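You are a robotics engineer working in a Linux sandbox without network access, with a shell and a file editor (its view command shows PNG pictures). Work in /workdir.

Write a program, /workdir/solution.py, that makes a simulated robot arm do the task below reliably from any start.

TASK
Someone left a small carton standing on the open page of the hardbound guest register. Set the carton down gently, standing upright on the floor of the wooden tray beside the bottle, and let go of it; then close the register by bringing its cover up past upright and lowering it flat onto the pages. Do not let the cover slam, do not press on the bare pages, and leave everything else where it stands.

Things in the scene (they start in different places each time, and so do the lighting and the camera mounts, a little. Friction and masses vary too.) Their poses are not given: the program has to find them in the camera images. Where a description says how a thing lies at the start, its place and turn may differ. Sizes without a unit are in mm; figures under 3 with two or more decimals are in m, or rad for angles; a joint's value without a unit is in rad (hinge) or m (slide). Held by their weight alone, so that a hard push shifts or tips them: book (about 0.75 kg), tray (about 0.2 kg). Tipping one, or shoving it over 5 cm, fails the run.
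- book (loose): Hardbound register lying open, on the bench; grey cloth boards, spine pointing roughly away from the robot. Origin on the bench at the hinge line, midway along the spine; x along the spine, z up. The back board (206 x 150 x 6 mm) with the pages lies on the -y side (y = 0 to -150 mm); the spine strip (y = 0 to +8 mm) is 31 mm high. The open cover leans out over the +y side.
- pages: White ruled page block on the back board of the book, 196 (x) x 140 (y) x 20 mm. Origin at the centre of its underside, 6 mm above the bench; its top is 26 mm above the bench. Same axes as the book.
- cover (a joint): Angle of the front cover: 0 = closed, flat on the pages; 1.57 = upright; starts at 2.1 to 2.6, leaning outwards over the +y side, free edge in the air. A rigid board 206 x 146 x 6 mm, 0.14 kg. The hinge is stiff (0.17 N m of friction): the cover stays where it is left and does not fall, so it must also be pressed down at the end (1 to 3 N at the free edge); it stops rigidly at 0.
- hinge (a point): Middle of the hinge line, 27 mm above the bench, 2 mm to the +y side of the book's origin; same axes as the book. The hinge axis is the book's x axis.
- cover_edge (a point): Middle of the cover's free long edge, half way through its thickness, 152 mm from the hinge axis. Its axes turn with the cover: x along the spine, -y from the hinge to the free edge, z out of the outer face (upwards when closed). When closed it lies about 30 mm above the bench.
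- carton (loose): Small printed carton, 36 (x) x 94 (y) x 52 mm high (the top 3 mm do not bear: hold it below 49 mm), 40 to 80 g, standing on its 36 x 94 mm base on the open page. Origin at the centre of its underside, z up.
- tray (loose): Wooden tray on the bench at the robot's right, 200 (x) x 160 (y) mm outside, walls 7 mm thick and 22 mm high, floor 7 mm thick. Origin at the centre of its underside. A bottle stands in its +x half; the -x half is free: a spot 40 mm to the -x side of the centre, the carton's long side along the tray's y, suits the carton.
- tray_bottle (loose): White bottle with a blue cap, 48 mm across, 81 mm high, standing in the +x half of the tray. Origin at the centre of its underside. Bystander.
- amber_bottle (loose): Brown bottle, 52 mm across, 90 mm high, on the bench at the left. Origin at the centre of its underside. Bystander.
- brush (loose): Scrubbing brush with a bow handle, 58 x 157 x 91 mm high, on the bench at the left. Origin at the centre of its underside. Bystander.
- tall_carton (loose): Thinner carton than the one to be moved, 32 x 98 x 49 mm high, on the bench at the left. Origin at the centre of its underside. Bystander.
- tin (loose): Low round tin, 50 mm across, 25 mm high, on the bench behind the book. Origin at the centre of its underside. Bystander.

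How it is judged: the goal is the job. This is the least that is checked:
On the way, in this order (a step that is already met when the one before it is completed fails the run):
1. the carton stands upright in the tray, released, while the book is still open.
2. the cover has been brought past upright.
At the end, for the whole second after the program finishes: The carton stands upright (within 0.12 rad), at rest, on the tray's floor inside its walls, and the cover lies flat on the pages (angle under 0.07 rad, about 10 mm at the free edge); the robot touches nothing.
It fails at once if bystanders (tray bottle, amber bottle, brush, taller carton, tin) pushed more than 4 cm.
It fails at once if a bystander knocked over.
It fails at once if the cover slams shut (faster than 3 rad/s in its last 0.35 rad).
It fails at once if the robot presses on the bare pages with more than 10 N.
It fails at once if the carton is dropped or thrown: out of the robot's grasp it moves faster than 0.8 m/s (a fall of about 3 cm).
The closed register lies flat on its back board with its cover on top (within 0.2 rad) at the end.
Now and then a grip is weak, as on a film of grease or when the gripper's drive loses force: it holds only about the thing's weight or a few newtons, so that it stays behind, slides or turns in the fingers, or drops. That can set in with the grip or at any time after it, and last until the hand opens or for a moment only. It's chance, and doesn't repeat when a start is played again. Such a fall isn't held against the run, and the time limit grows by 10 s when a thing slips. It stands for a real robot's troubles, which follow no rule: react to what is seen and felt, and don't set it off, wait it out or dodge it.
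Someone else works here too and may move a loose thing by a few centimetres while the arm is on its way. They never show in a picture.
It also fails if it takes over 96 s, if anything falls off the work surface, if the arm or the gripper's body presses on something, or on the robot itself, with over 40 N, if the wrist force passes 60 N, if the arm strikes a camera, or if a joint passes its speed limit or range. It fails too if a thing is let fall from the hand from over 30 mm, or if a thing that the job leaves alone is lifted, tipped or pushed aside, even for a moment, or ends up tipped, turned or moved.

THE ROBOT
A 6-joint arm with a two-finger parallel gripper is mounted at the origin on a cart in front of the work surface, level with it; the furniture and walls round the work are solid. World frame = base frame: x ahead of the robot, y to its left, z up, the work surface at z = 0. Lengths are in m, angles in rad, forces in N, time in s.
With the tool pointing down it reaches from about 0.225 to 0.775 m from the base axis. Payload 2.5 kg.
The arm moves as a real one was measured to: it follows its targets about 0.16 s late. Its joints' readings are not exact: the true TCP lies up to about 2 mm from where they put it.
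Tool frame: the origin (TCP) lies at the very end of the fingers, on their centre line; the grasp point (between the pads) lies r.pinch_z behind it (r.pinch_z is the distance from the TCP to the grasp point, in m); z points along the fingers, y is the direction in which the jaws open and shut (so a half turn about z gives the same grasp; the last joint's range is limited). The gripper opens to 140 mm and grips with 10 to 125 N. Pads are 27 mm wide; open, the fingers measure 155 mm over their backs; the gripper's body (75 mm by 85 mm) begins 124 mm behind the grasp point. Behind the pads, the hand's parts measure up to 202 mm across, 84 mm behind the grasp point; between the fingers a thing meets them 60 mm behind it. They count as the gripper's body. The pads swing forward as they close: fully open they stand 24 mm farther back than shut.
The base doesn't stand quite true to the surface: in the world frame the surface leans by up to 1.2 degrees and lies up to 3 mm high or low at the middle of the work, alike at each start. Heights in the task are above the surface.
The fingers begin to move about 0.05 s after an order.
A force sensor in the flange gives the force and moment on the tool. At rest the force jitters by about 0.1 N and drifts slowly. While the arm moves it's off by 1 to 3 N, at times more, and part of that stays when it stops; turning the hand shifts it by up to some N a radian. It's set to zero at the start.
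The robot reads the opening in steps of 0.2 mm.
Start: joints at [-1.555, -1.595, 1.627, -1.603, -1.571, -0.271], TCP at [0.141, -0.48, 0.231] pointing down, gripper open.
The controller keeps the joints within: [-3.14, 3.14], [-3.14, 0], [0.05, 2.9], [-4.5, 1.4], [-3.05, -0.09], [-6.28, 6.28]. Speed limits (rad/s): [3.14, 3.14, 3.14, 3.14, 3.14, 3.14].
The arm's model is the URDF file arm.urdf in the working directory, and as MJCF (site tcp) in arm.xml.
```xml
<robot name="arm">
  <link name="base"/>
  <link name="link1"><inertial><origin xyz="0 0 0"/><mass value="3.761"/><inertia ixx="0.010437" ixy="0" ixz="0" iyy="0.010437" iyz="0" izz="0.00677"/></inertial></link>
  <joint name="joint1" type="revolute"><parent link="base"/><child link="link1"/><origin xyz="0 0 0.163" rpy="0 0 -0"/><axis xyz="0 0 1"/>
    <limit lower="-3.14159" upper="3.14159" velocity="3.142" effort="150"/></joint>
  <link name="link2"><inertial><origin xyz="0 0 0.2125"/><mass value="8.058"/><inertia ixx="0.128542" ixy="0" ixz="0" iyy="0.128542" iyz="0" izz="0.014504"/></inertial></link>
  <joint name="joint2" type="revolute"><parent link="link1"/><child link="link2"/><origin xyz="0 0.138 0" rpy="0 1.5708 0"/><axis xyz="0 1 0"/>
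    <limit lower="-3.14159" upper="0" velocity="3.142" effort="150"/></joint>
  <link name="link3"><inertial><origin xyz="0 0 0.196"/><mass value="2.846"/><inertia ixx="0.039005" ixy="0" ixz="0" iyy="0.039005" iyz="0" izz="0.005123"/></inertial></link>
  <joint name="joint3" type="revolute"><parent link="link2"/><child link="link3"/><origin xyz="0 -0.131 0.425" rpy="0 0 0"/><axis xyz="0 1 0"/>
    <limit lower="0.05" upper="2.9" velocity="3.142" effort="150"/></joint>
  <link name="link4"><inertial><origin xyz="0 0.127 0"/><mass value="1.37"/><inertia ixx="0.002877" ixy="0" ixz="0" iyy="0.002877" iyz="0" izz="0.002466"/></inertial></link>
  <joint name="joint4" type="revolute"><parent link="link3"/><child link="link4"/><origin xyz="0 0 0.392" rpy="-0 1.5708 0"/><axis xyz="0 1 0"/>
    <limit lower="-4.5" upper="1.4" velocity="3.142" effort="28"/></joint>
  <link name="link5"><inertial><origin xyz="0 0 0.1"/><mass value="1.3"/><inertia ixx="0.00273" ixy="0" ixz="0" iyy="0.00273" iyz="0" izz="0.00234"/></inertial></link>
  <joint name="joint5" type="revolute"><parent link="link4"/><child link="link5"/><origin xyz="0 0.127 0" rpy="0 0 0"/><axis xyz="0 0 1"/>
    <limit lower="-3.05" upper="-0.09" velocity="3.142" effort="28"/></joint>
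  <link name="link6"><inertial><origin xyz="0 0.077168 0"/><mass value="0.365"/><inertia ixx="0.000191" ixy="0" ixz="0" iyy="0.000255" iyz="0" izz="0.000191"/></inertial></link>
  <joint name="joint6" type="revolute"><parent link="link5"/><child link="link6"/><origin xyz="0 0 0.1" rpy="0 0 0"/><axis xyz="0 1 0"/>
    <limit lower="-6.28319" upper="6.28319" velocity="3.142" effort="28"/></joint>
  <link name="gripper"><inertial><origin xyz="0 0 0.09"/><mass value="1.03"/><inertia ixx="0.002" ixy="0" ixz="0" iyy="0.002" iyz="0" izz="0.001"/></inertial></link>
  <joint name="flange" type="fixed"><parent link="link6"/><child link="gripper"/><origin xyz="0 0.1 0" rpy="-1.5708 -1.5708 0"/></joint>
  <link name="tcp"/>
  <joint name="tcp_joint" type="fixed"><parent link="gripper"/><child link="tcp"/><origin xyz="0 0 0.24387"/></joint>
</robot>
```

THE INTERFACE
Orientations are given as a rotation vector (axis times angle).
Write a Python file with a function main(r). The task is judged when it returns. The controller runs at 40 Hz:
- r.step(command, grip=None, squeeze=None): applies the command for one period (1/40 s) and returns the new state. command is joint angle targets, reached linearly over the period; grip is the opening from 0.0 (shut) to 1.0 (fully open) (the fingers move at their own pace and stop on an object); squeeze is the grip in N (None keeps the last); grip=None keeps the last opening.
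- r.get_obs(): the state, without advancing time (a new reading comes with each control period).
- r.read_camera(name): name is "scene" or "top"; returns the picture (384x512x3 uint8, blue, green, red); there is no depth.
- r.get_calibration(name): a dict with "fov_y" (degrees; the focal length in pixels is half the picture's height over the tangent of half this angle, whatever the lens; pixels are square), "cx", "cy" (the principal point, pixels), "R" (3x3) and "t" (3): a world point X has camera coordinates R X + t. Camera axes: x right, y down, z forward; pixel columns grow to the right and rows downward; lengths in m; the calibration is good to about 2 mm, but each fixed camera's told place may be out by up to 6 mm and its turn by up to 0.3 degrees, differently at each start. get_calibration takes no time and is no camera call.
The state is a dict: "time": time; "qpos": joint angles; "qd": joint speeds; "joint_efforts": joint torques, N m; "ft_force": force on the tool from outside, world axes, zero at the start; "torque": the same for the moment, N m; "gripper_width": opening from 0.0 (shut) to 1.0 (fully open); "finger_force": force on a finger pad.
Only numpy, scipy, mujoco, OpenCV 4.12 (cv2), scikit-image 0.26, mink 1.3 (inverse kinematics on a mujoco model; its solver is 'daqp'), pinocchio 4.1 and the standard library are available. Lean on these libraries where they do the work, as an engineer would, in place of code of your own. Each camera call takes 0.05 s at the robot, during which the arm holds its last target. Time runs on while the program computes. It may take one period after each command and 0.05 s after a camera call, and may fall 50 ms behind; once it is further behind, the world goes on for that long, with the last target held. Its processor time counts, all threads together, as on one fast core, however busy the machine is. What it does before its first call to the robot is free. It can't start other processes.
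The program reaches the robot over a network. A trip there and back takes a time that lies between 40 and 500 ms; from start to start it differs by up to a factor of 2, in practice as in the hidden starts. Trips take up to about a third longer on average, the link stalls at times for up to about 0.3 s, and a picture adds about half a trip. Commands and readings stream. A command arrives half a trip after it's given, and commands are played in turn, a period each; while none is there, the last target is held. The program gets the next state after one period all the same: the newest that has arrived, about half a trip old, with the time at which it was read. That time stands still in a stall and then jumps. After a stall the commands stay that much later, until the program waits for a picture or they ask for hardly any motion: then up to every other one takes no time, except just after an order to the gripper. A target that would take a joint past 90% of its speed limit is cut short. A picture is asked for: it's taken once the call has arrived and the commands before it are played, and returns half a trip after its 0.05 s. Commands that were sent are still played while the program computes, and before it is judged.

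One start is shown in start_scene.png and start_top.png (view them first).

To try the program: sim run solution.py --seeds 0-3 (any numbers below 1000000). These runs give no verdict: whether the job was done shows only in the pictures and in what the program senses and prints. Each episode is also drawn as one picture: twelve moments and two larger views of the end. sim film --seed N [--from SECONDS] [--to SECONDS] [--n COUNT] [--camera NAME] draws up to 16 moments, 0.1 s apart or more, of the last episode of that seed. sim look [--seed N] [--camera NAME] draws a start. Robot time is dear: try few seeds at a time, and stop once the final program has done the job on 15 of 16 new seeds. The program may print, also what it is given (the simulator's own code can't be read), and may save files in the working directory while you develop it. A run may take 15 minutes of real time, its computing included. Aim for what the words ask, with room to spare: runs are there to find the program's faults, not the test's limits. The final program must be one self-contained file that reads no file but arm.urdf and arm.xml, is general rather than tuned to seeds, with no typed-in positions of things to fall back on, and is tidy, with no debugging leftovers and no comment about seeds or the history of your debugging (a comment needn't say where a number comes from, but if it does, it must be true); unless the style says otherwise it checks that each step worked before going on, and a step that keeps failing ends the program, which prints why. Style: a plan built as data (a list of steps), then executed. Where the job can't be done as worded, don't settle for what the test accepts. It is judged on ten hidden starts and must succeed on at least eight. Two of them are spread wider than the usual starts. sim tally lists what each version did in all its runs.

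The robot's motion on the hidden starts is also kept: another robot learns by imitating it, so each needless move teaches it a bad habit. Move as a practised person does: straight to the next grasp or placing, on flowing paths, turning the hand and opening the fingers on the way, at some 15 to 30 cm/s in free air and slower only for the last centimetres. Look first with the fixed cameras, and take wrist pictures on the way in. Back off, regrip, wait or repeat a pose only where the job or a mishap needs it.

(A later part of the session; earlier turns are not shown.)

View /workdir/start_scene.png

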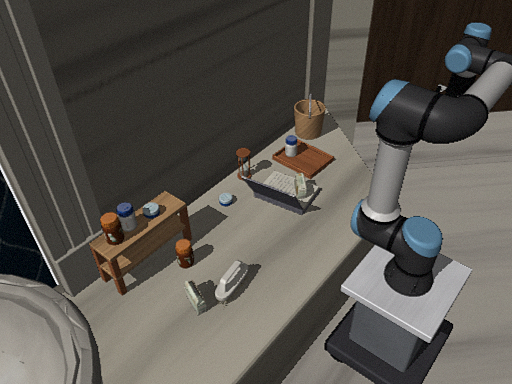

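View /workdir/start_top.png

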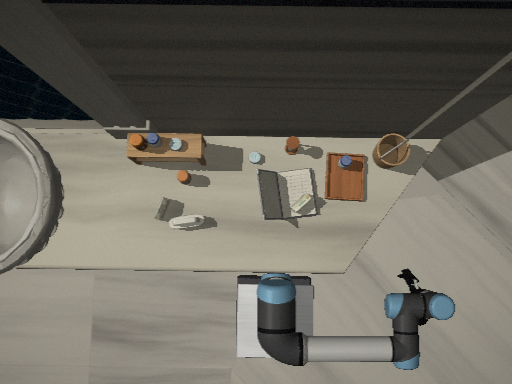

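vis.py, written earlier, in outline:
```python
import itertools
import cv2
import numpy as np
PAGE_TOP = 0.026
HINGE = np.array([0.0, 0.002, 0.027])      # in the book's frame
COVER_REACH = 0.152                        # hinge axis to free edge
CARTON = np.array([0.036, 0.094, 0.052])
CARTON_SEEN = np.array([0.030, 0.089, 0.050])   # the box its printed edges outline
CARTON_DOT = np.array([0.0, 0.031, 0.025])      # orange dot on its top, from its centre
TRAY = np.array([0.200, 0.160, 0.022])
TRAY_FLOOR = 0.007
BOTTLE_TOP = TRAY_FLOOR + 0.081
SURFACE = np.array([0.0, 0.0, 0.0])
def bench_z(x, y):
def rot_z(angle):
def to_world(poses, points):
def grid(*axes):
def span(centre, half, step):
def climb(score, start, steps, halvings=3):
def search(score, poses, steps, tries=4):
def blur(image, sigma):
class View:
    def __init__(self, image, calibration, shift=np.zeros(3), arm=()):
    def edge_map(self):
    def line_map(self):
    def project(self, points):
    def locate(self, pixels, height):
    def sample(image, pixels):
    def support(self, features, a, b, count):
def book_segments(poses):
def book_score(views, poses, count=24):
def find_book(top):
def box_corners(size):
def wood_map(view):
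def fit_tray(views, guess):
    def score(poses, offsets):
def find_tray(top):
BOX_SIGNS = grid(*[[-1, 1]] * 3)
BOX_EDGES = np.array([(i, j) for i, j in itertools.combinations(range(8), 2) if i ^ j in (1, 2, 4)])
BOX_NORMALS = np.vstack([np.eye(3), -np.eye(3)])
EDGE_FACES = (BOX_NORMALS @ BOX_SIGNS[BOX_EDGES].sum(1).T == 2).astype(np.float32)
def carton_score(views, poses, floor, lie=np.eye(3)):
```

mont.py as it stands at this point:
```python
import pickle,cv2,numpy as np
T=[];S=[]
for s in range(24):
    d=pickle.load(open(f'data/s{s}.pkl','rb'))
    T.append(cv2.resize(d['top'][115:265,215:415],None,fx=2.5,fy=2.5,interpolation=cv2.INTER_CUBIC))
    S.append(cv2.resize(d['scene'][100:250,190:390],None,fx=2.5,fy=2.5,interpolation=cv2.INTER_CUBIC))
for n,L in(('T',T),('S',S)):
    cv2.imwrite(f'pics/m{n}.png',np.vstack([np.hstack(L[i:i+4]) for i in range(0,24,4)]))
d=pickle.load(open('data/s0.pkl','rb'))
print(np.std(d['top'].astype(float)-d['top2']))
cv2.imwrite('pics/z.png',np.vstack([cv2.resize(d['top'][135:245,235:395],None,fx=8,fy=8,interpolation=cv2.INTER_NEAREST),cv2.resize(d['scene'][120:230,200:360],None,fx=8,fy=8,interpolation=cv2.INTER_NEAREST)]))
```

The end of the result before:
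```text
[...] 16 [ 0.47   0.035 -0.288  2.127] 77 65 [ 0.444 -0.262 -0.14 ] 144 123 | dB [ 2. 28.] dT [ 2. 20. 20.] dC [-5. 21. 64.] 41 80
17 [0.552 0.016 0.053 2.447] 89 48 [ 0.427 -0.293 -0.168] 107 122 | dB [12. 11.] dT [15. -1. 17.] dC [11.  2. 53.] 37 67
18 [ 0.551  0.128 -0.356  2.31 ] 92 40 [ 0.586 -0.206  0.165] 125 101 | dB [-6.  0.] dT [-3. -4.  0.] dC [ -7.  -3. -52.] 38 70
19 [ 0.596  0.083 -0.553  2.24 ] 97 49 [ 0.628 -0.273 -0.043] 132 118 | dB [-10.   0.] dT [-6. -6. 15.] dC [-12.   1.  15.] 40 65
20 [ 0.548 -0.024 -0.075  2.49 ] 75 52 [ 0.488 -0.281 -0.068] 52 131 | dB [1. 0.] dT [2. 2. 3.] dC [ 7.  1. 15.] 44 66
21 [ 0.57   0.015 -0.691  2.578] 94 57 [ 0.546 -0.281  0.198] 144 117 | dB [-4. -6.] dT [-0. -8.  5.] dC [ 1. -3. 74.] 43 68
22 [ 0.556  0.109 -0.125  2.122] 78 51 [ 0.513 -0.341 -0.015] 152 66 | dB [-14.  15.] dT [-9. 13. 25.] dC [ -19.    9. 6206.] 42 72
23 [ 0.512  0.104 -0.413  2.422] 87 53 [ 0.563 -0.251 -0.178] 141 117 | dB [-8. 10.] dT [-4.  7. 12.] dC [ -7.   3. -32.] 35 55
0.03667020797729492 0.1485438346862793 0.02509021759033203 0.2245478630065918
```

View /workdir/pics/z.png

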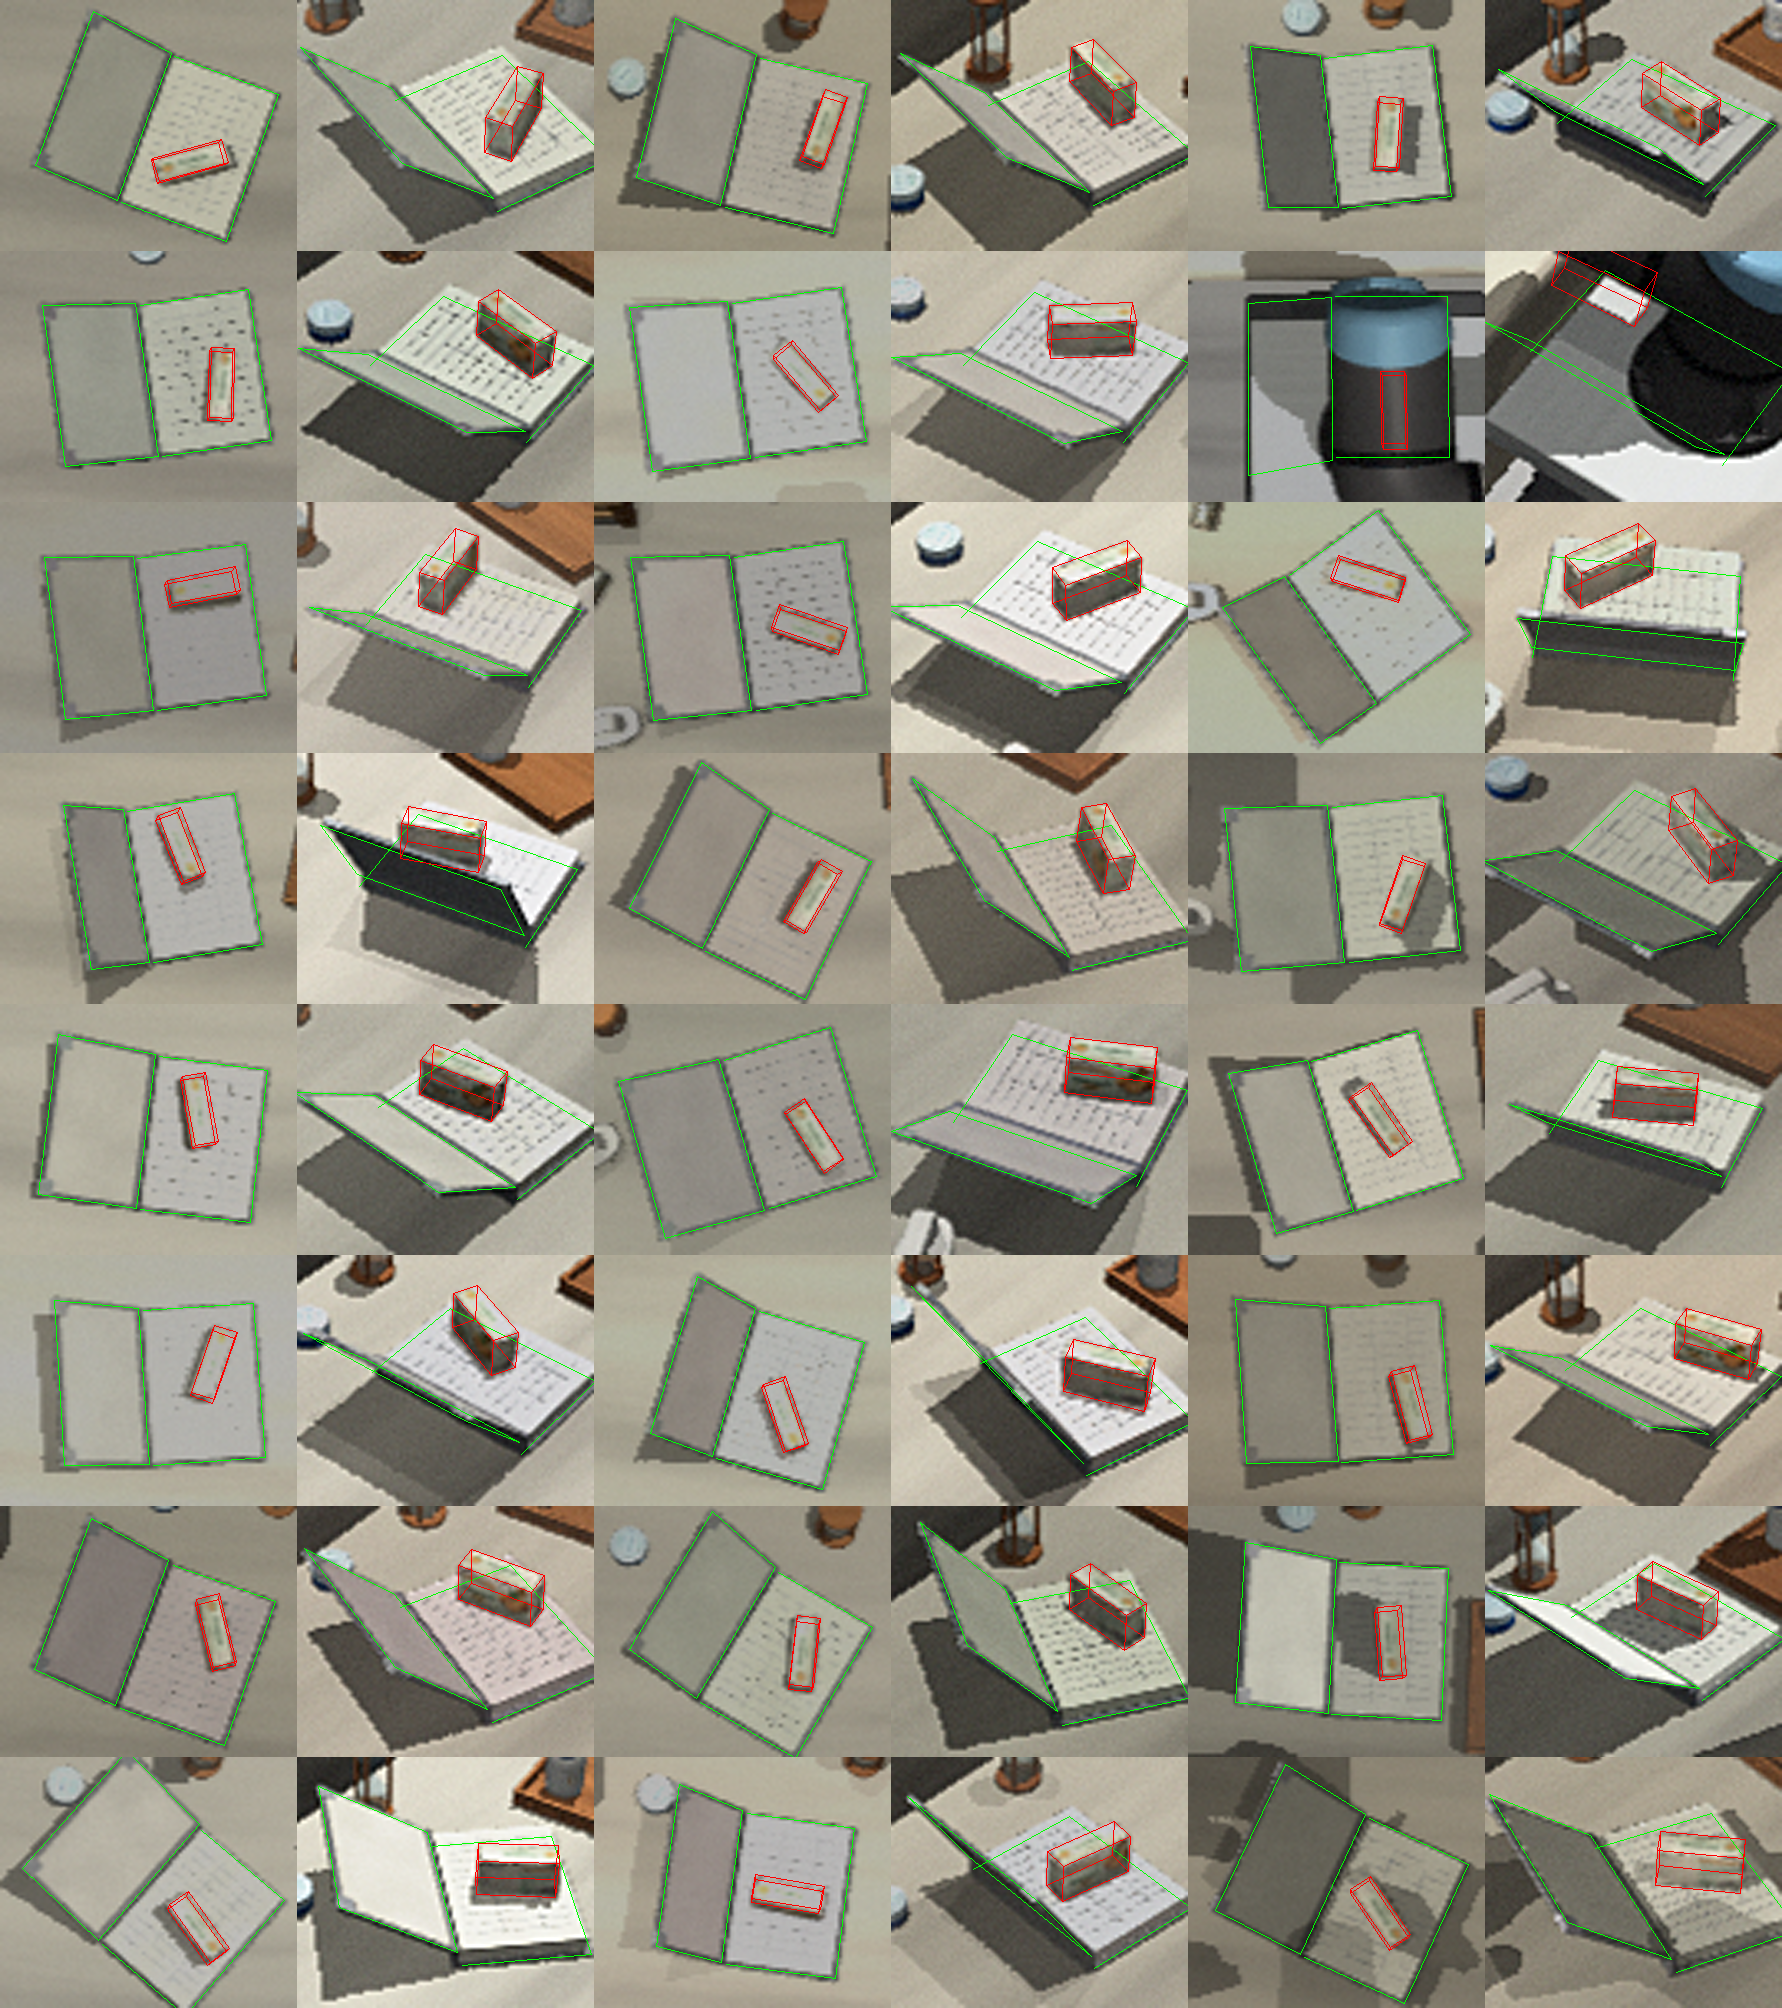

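```bash
cd /workdir; cat > mot.py <<'E'
import mink
import mujoco
from scipy.ndimage import uniform_filter1d
from scipy.spatial.transform import Rotation

# ---------------------------------------------------------------- the arm
PERIOD = 1 / 40
STROKE = 0.140
FAST, ACCELERATION = 0.28, 0.8
TURN_RADIUS = 0.17          # a turn of the hand is paced like an arc of this radius


def hand_pose(position, yaw, lean=(0, 0)):
    """A pose is the TCP, the heading of the jaws, and a horizontal rotation vector."""
    return np.r_[position, yaw, lean]


def hand_rotation(pose):
    down = np.array([[0, 1, 0], [1, 0, 0], [0, 0, -1]])
    return Rotation.from_rotvec([*pose[4:6], 0]).as_matrix() @ rot_z(pose[3]) @ down


def nearest_turn(yaw, reference):
    """Of the headings a half turn apart, the one nearest the reference."""
    return reference + (yaw - reference + np.pi / 2) % np.pi - np.pi / 2


def rounded_path(points, radius):
    """Dense poses along the polyline, its corners rounded off."""
    points = np.array(points)
    lengths = np.linalg.norm(np.diff(points[:, :3], axis=0), axis=1) + 1e-9
    u = np.linspace(0, 1, 40)[:, None]
    pieces, here = [], points[0]
    for i in range(1, len(points) - 1):
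        corner = points[i]
        a = corner + (points[i - 1] - corner) * min(radius / lengths[i - 1], 0.5)
        b = corner + (points[i + 1] - corner) * min(radius / lengths[i], 0.5)
        pieces += [here + u * (a - here), (1 - u) ** 2 * a + 2 * u * (1 - u) * corner + u ** 2 * b]
        here = b
    return np.vstack(pieces + [here + u * (points[-1] - here)])


def pace(path, speeds):
    """One pose per period along the path, from rest to rest, within its speed limits."""
    d = np.diff(path, axis=0)
    ds = np.maximum(np.linalg.norm(d[:, :3], axis=1), TURN_RADIUS * np.linalg.norm(d[:, 3:], axis=1)) + 1e-9
    v = np.array(np.broadcast_to(speeds, len(path)))
    v[0] = v[-1] = 0
    for i in range(len(ds)):
        v[i + 1] = min(v[i + 1], np.sqrt(v[i] ** 2 + 2 * ACCELERATION * ds[i]))
    for i in reversed(range(len(ds))):
        v[i] = min(v[i], np.sqrt(v[i + 1] ** 2 + 2 * ACCELERATION * ds[i]))
    times = np.r_[0, np.cumsum(2 * ds / (v[1:] + v[:-1]))]
    ticks = np.arange(-PERIOD, times[-1] + 3 * PERIOD, PERIOD)
    poses = np.column_stack([np.interp(ticks, times, column) for column in path.T])
    return uniform_filter1d(poses, 5, axis=0, mode="nearest")


class Arm:
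    def __init__(self, r):
        self.r = r
        model = mujoco.MjModel.from_xml_path("arm.xml")
        self.target, self.measured = mink.Configuration(model), mink.Configuration(model)
        self.task = mink.FrameTask("tcp", "site", position_cost=1.0, orientation_cost=0.3)
        self.limits = [mink.ConfigurationLimit(model)]
        self.state = r.get_obs()
        self.target.update(self.state["qpos"])
        tcp = self.target.get_transform_frame_to_world("tcp", "site").as_matrix()
        self.pose = hand_pose(tcp[:3, 3], np.arctan2(tcp[1, 1], tcp[0, 1]))

    def command(self, pose, opening=None, squeeze=None):
        rotation = mink.SO3.from_matrix(hand_rotation(pose))
        self.task.set_target(mink.SE3.from_rotation_and_translation(rotation, pose[:3]))
        for _ in range(3):
            step = mink.solve_ik(self.target, [self.task], 1.0, "daqp", damping=1e-6, limits=self.limits)
            self.target.integrate_inplace(step, 1.0)
        self.pose = np.array(pose)
        self.state = self.r.step(self.target.q, None if opening is None else opening / STROKE, squeeze)

    def tcp(self):
        self.measured.update(self.state["qpos"])
        return self.measured.data.site("tcp").xpos.copy()
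E
cat vis.py mot.py > probe.py; cat >> probe.py <<'E'
import pickle
def main(r):
    np.set_printoptions(precision=4,suppress=True)
    a=Arm(r);print(a.pose);log=[];pics=[]
    def cmd(p,o=None):
        a.command(p,o);log.append(np.r_[a.state['time'],p[:3],a.tcp(),a.state['ft_force'],a.state['gripper_width'],a.state['finger_force']])
    def go(pts,v=FAST,o=None):
        for p in pace(rounded_path([a.pose]+pts,.04),v):cmd(p,o)
    def wait(n):
        for _ in range(n):cmd(a.pose)
    def pic():
        wait(16);pics.append(dict(pose=a.pose,state=a.state,**{n:(r.read_camera(n),r.get_calibration(n)) for n in('top','scene')}))
    y0=nearest_turn(0.68,a.pose[3])
    go([hand_pose([.36,-.05,.12],y0)],o=.07);pic()
    go([hand_pose([.36,-.05,.12],y0+1.57)],o=.07);pic()
    go([hand_pose([.36,-.05,.12],y0)],o=0);pic()
    for x,y in((.3,-.28),(.3,.25),(.62,.24),(.67,-.27)):
        go([hand_pose([*a.pose[:2],.21],y0),hand_pose([x,y,.21],y0),hand_pose([x,y,.010],y0)]);wait(16)
        f0=a.state['ft_force'][2]
        while a.state['ft_force'][2]-f0<2.5 and a.pose[2]>-.012: cmd(a.pose-[0,0,.005*PERIOD,0,0,0])
        c=a.tcp();wait(14);print(c,a.pose[2],a.tcp()[2],a.state['ft_force'][2]-f0)
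    go([a.pose+[0,0,.05,0,0,0]])
    pickle.dump((np.array(log),pics),open('data/probe%d.pkl'%(pics[0]['top'][0].sum()%1000),'wb'))
E
sim run probe.py --seeds 0,2; ls data/probe*
```

```text
seed 0: stopped at 13.71 s: the force at the wrist passed 60 N (13.71 s)
  peaks (forces smoothed over 0.04 s; joint_speed as a share of its limit): {'wrist_N': 60.16, 'joint_speed': 0.52}
  printed:
    [ 0.1414 -0.4796  0.2312 -2.8548  0.      0.    ]
seed 2: stopped at 14.31 s: the force at the wrist passed 60 N (14.31 s)
  peaks (forces smoothed over 0.04 s; joint_speed as a share of its limit): {'wrist_N': 60.18, 'joint_speed': 0.52}
  printed:
    [ 0.1414 -0.4796  0.2312 -2.8548  0.      0.    ]
seed 0 drawn, picture: /workdir/pics/film_26_0.png
seed 2 drawn, picture: /workdir/pics/film_26_2.png
2 run
ls: cannot access 'data/probe*': No such file or directory
```

View /workdir/pics/film_26_0.png

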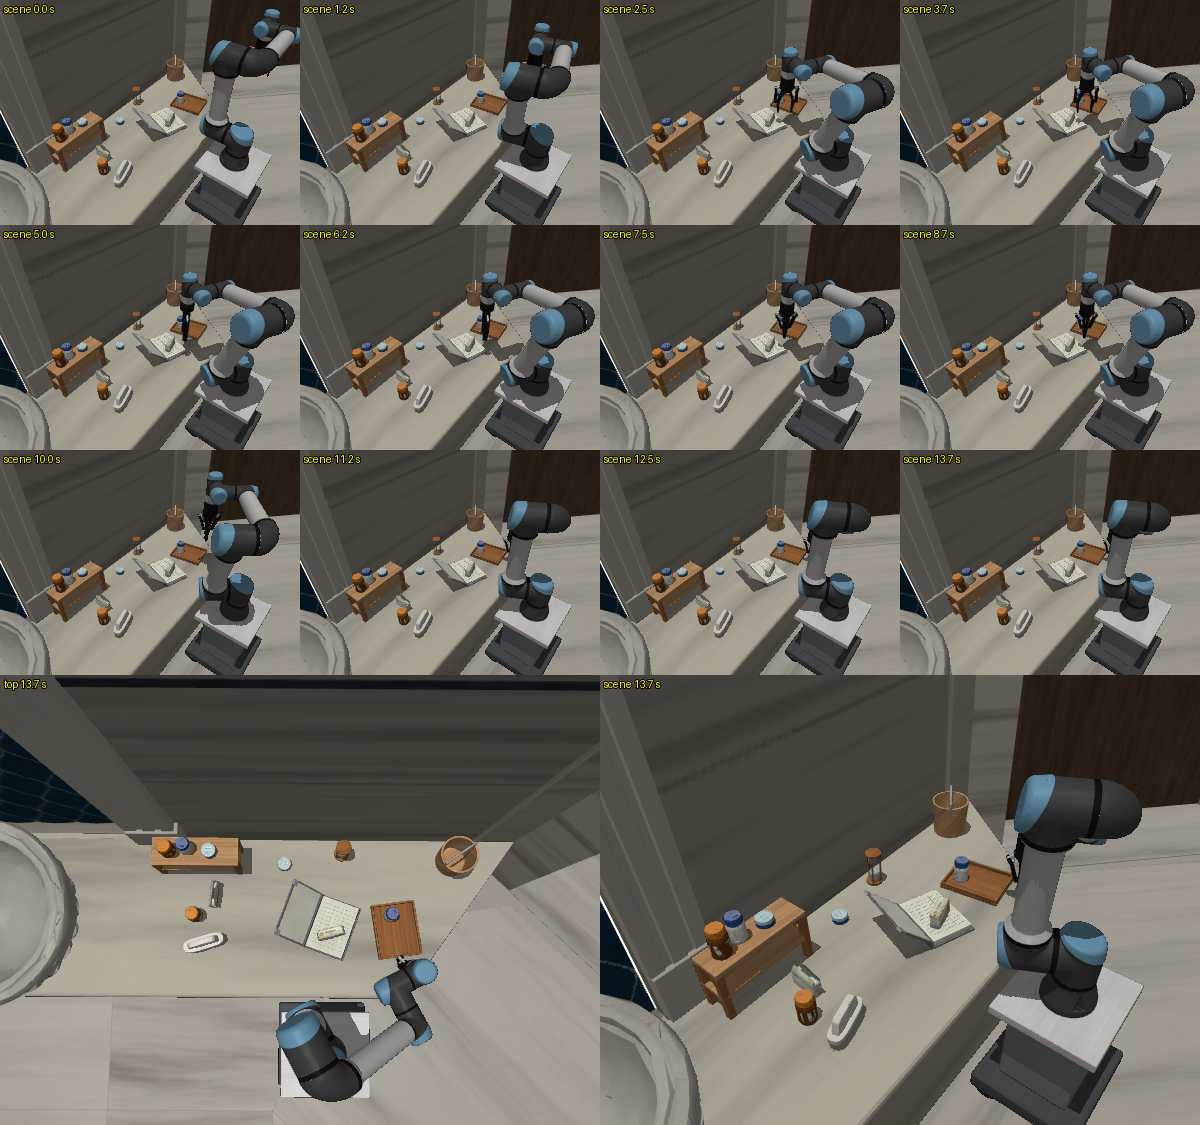

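```bash
cd /workdir; python3 - <<'E'
s=open('probe.py').read()
s=s.replace(".005*PERIOD",".0012*PERIOD").replace("f0<2.5","f0<2").replace("[x,y,.010]","[x,y,.008]")
s=s.replace("-f0)\n    go([a.pose+[0,0,.05,0,0,0]])\n    pickle","-f0)\n        pickle")
open('probe.py','w').write(s)
E
sim run probe.py --seeds 0,2; ls data/probe*; python3 -c "import matplotlib"
```

```text
seed 0: ran (50.83 s)
  peaks (forces smoothed over 0.04 s; joint_speed as a share of its limit): {'wrist_N': 18.96, 'joint_speed': 0.52}
  printed:
    [ 0.1414 -0.4796  0.2312 -2.8548  0.      0.    ]
    [ 0.3   -0.28   0.001] 0.0005300000000000238 0.0009054127752929908 14.352263509693666
    [ 0.3     0.25   -0.0022] -0.0027099999999999898 -0.002266496280734137 15.515271865951464
    [0.62  0.24  0.008] 0.00757999999999996 0.00763168836318967 1.207593074325128
    [ 0.67   -0.27   -0.0031] -0.0036400000000001067 -0.0031429957780190754 6.276716714294246
seed 2: ran (41.9 s)
  peaks (forces smoothed over 0.04 s; joint_speed as a share of its limit): {'wrist_N': 20.09, 'joint_speed': 0.52}
  printed:
    [ 0.1414 -0.4796  0.2312 -2.8548  0.      0.    ]
    [ 0.3   -0.28   0.001] 0.0004700000000000846 0.0009032487829589153 13.931601638652966
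    [ 0.3     0.25   -0.0022] -0.0027400000000000384 -0.0022616181674584845 16.901512783872427
    [0.6199 0.24   0.009 ] 0.007819999999999879 0.007910501358050603 1.8591790198264189
    [ 0.6699 -0.27    0.0083] 0.007639999999999961 0.007748684313194476 1.4849696972898712
seed 0 drawn, picture: /workdir/pics/film_28_0.png
seed 2 drawn, picture: /workdir/pics/film_28_2.png
2 run
data/probe18.pkl
data/probe261.pkl
Traceback (most recent call last):
  File "<string>", line 1, in <module>
    import matplotlib
ModuleNotFoundError: No module named 'matplotlib'
```

```bash
cd /workdir; cat > pl.py <<'E'
import numpy as np,cv2
def plot(t,series,fn,W=1700,H=260):
    rows=[]
    for name,Y,lo,hi in series:
        im=np.full((H,W,3),255,np.uint8);Y=np.array(Y).reshape(len(t),-1)
        X=lambda x:(x-t[0])/(t[-1]-t[0])*(W-60)+50
        for x in range(int(t[0])+1,int(t[-1])+1):cv2.line(im,(int(X(x)),0),(int(X(x)),H),(225,)*3);cv2.putText(im,str(x),(int(X(x)),H-3),0,.4,0)
        for y in np.linspace(lo,hi,5):
            v=int(H-15-(y-lo)/(hi-lo)*(H-30));cv2.line(im,(50,v),(W,v),(225,)*3);cv2.putText(im,'%g'%round(y,3),(0,v),0,.4,0)
        for k,y in enumerate(Y.T):cv2.polylines(im,[np.c_[X(t),H-15-(y-lo)/(hi-lo)*(H-30)].astype(np.int32)],False,[(0,0,220),(0,150,0),(220,0,0),(0,0,0)][k%4])
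        cv2.putText(im,name,(60,14),0,.5,0);rows.append(im)
    cv2.imwrite(fn,np.vstack(rows))
E
cat > an.py <<'E'
import pickle
from vis import *;from pl import plot
rows=[]
for f in(18,261):
    L,P=pickle.load(open(f'data/probe{f}.pkl','rb'));row=[]
    for p in P:
        v=View(*p['scene']);c=v.project(p['pose'][:3]);o=(c-[35,70]).astype(int);K=8
        im=cv2.resize(v.image[o[1]:o[1]+90,o[0]:o[0]+70],None,fx=K,fy=K,interpolation=0)
        w=p['state']['gripper_width']*.14;print(w)
        for s in(-1,1):
            q=v.project((box_corners([.0075,.027,.065])+[s*(w/2+.00375),0,.0325+.024*(w/.14)**2])@rot_z(p['pose'][3]).T+p['pose'][:3])
            for i,j in BOX_EDGES:cv2.line(im,*((q[[i,j]]-o+.5)*K).astype(int).tolist(),(0,255,0))
        row.append(im)
    rows.append(np.hstack(row))
cv2.imwrite('pics/z.png',np.vstack(rows))
plot(L[:,0],[('F',L[:,7:10],-8,8),('z',L[:,[3,6]],-.01,.01),('p',L[:,4:7],-.4,.8),('err',L[:,4:7]-L[:,1:4],-.004,.004),('w',L[:,10],0,1)],'pics/p.png')
E
python3 an.py
```

View /workdir/pics/z.png

View /workdir/pics/p.png

```text
0.06993
0.06993
0.0
0.06993
0.06993
0.0
```

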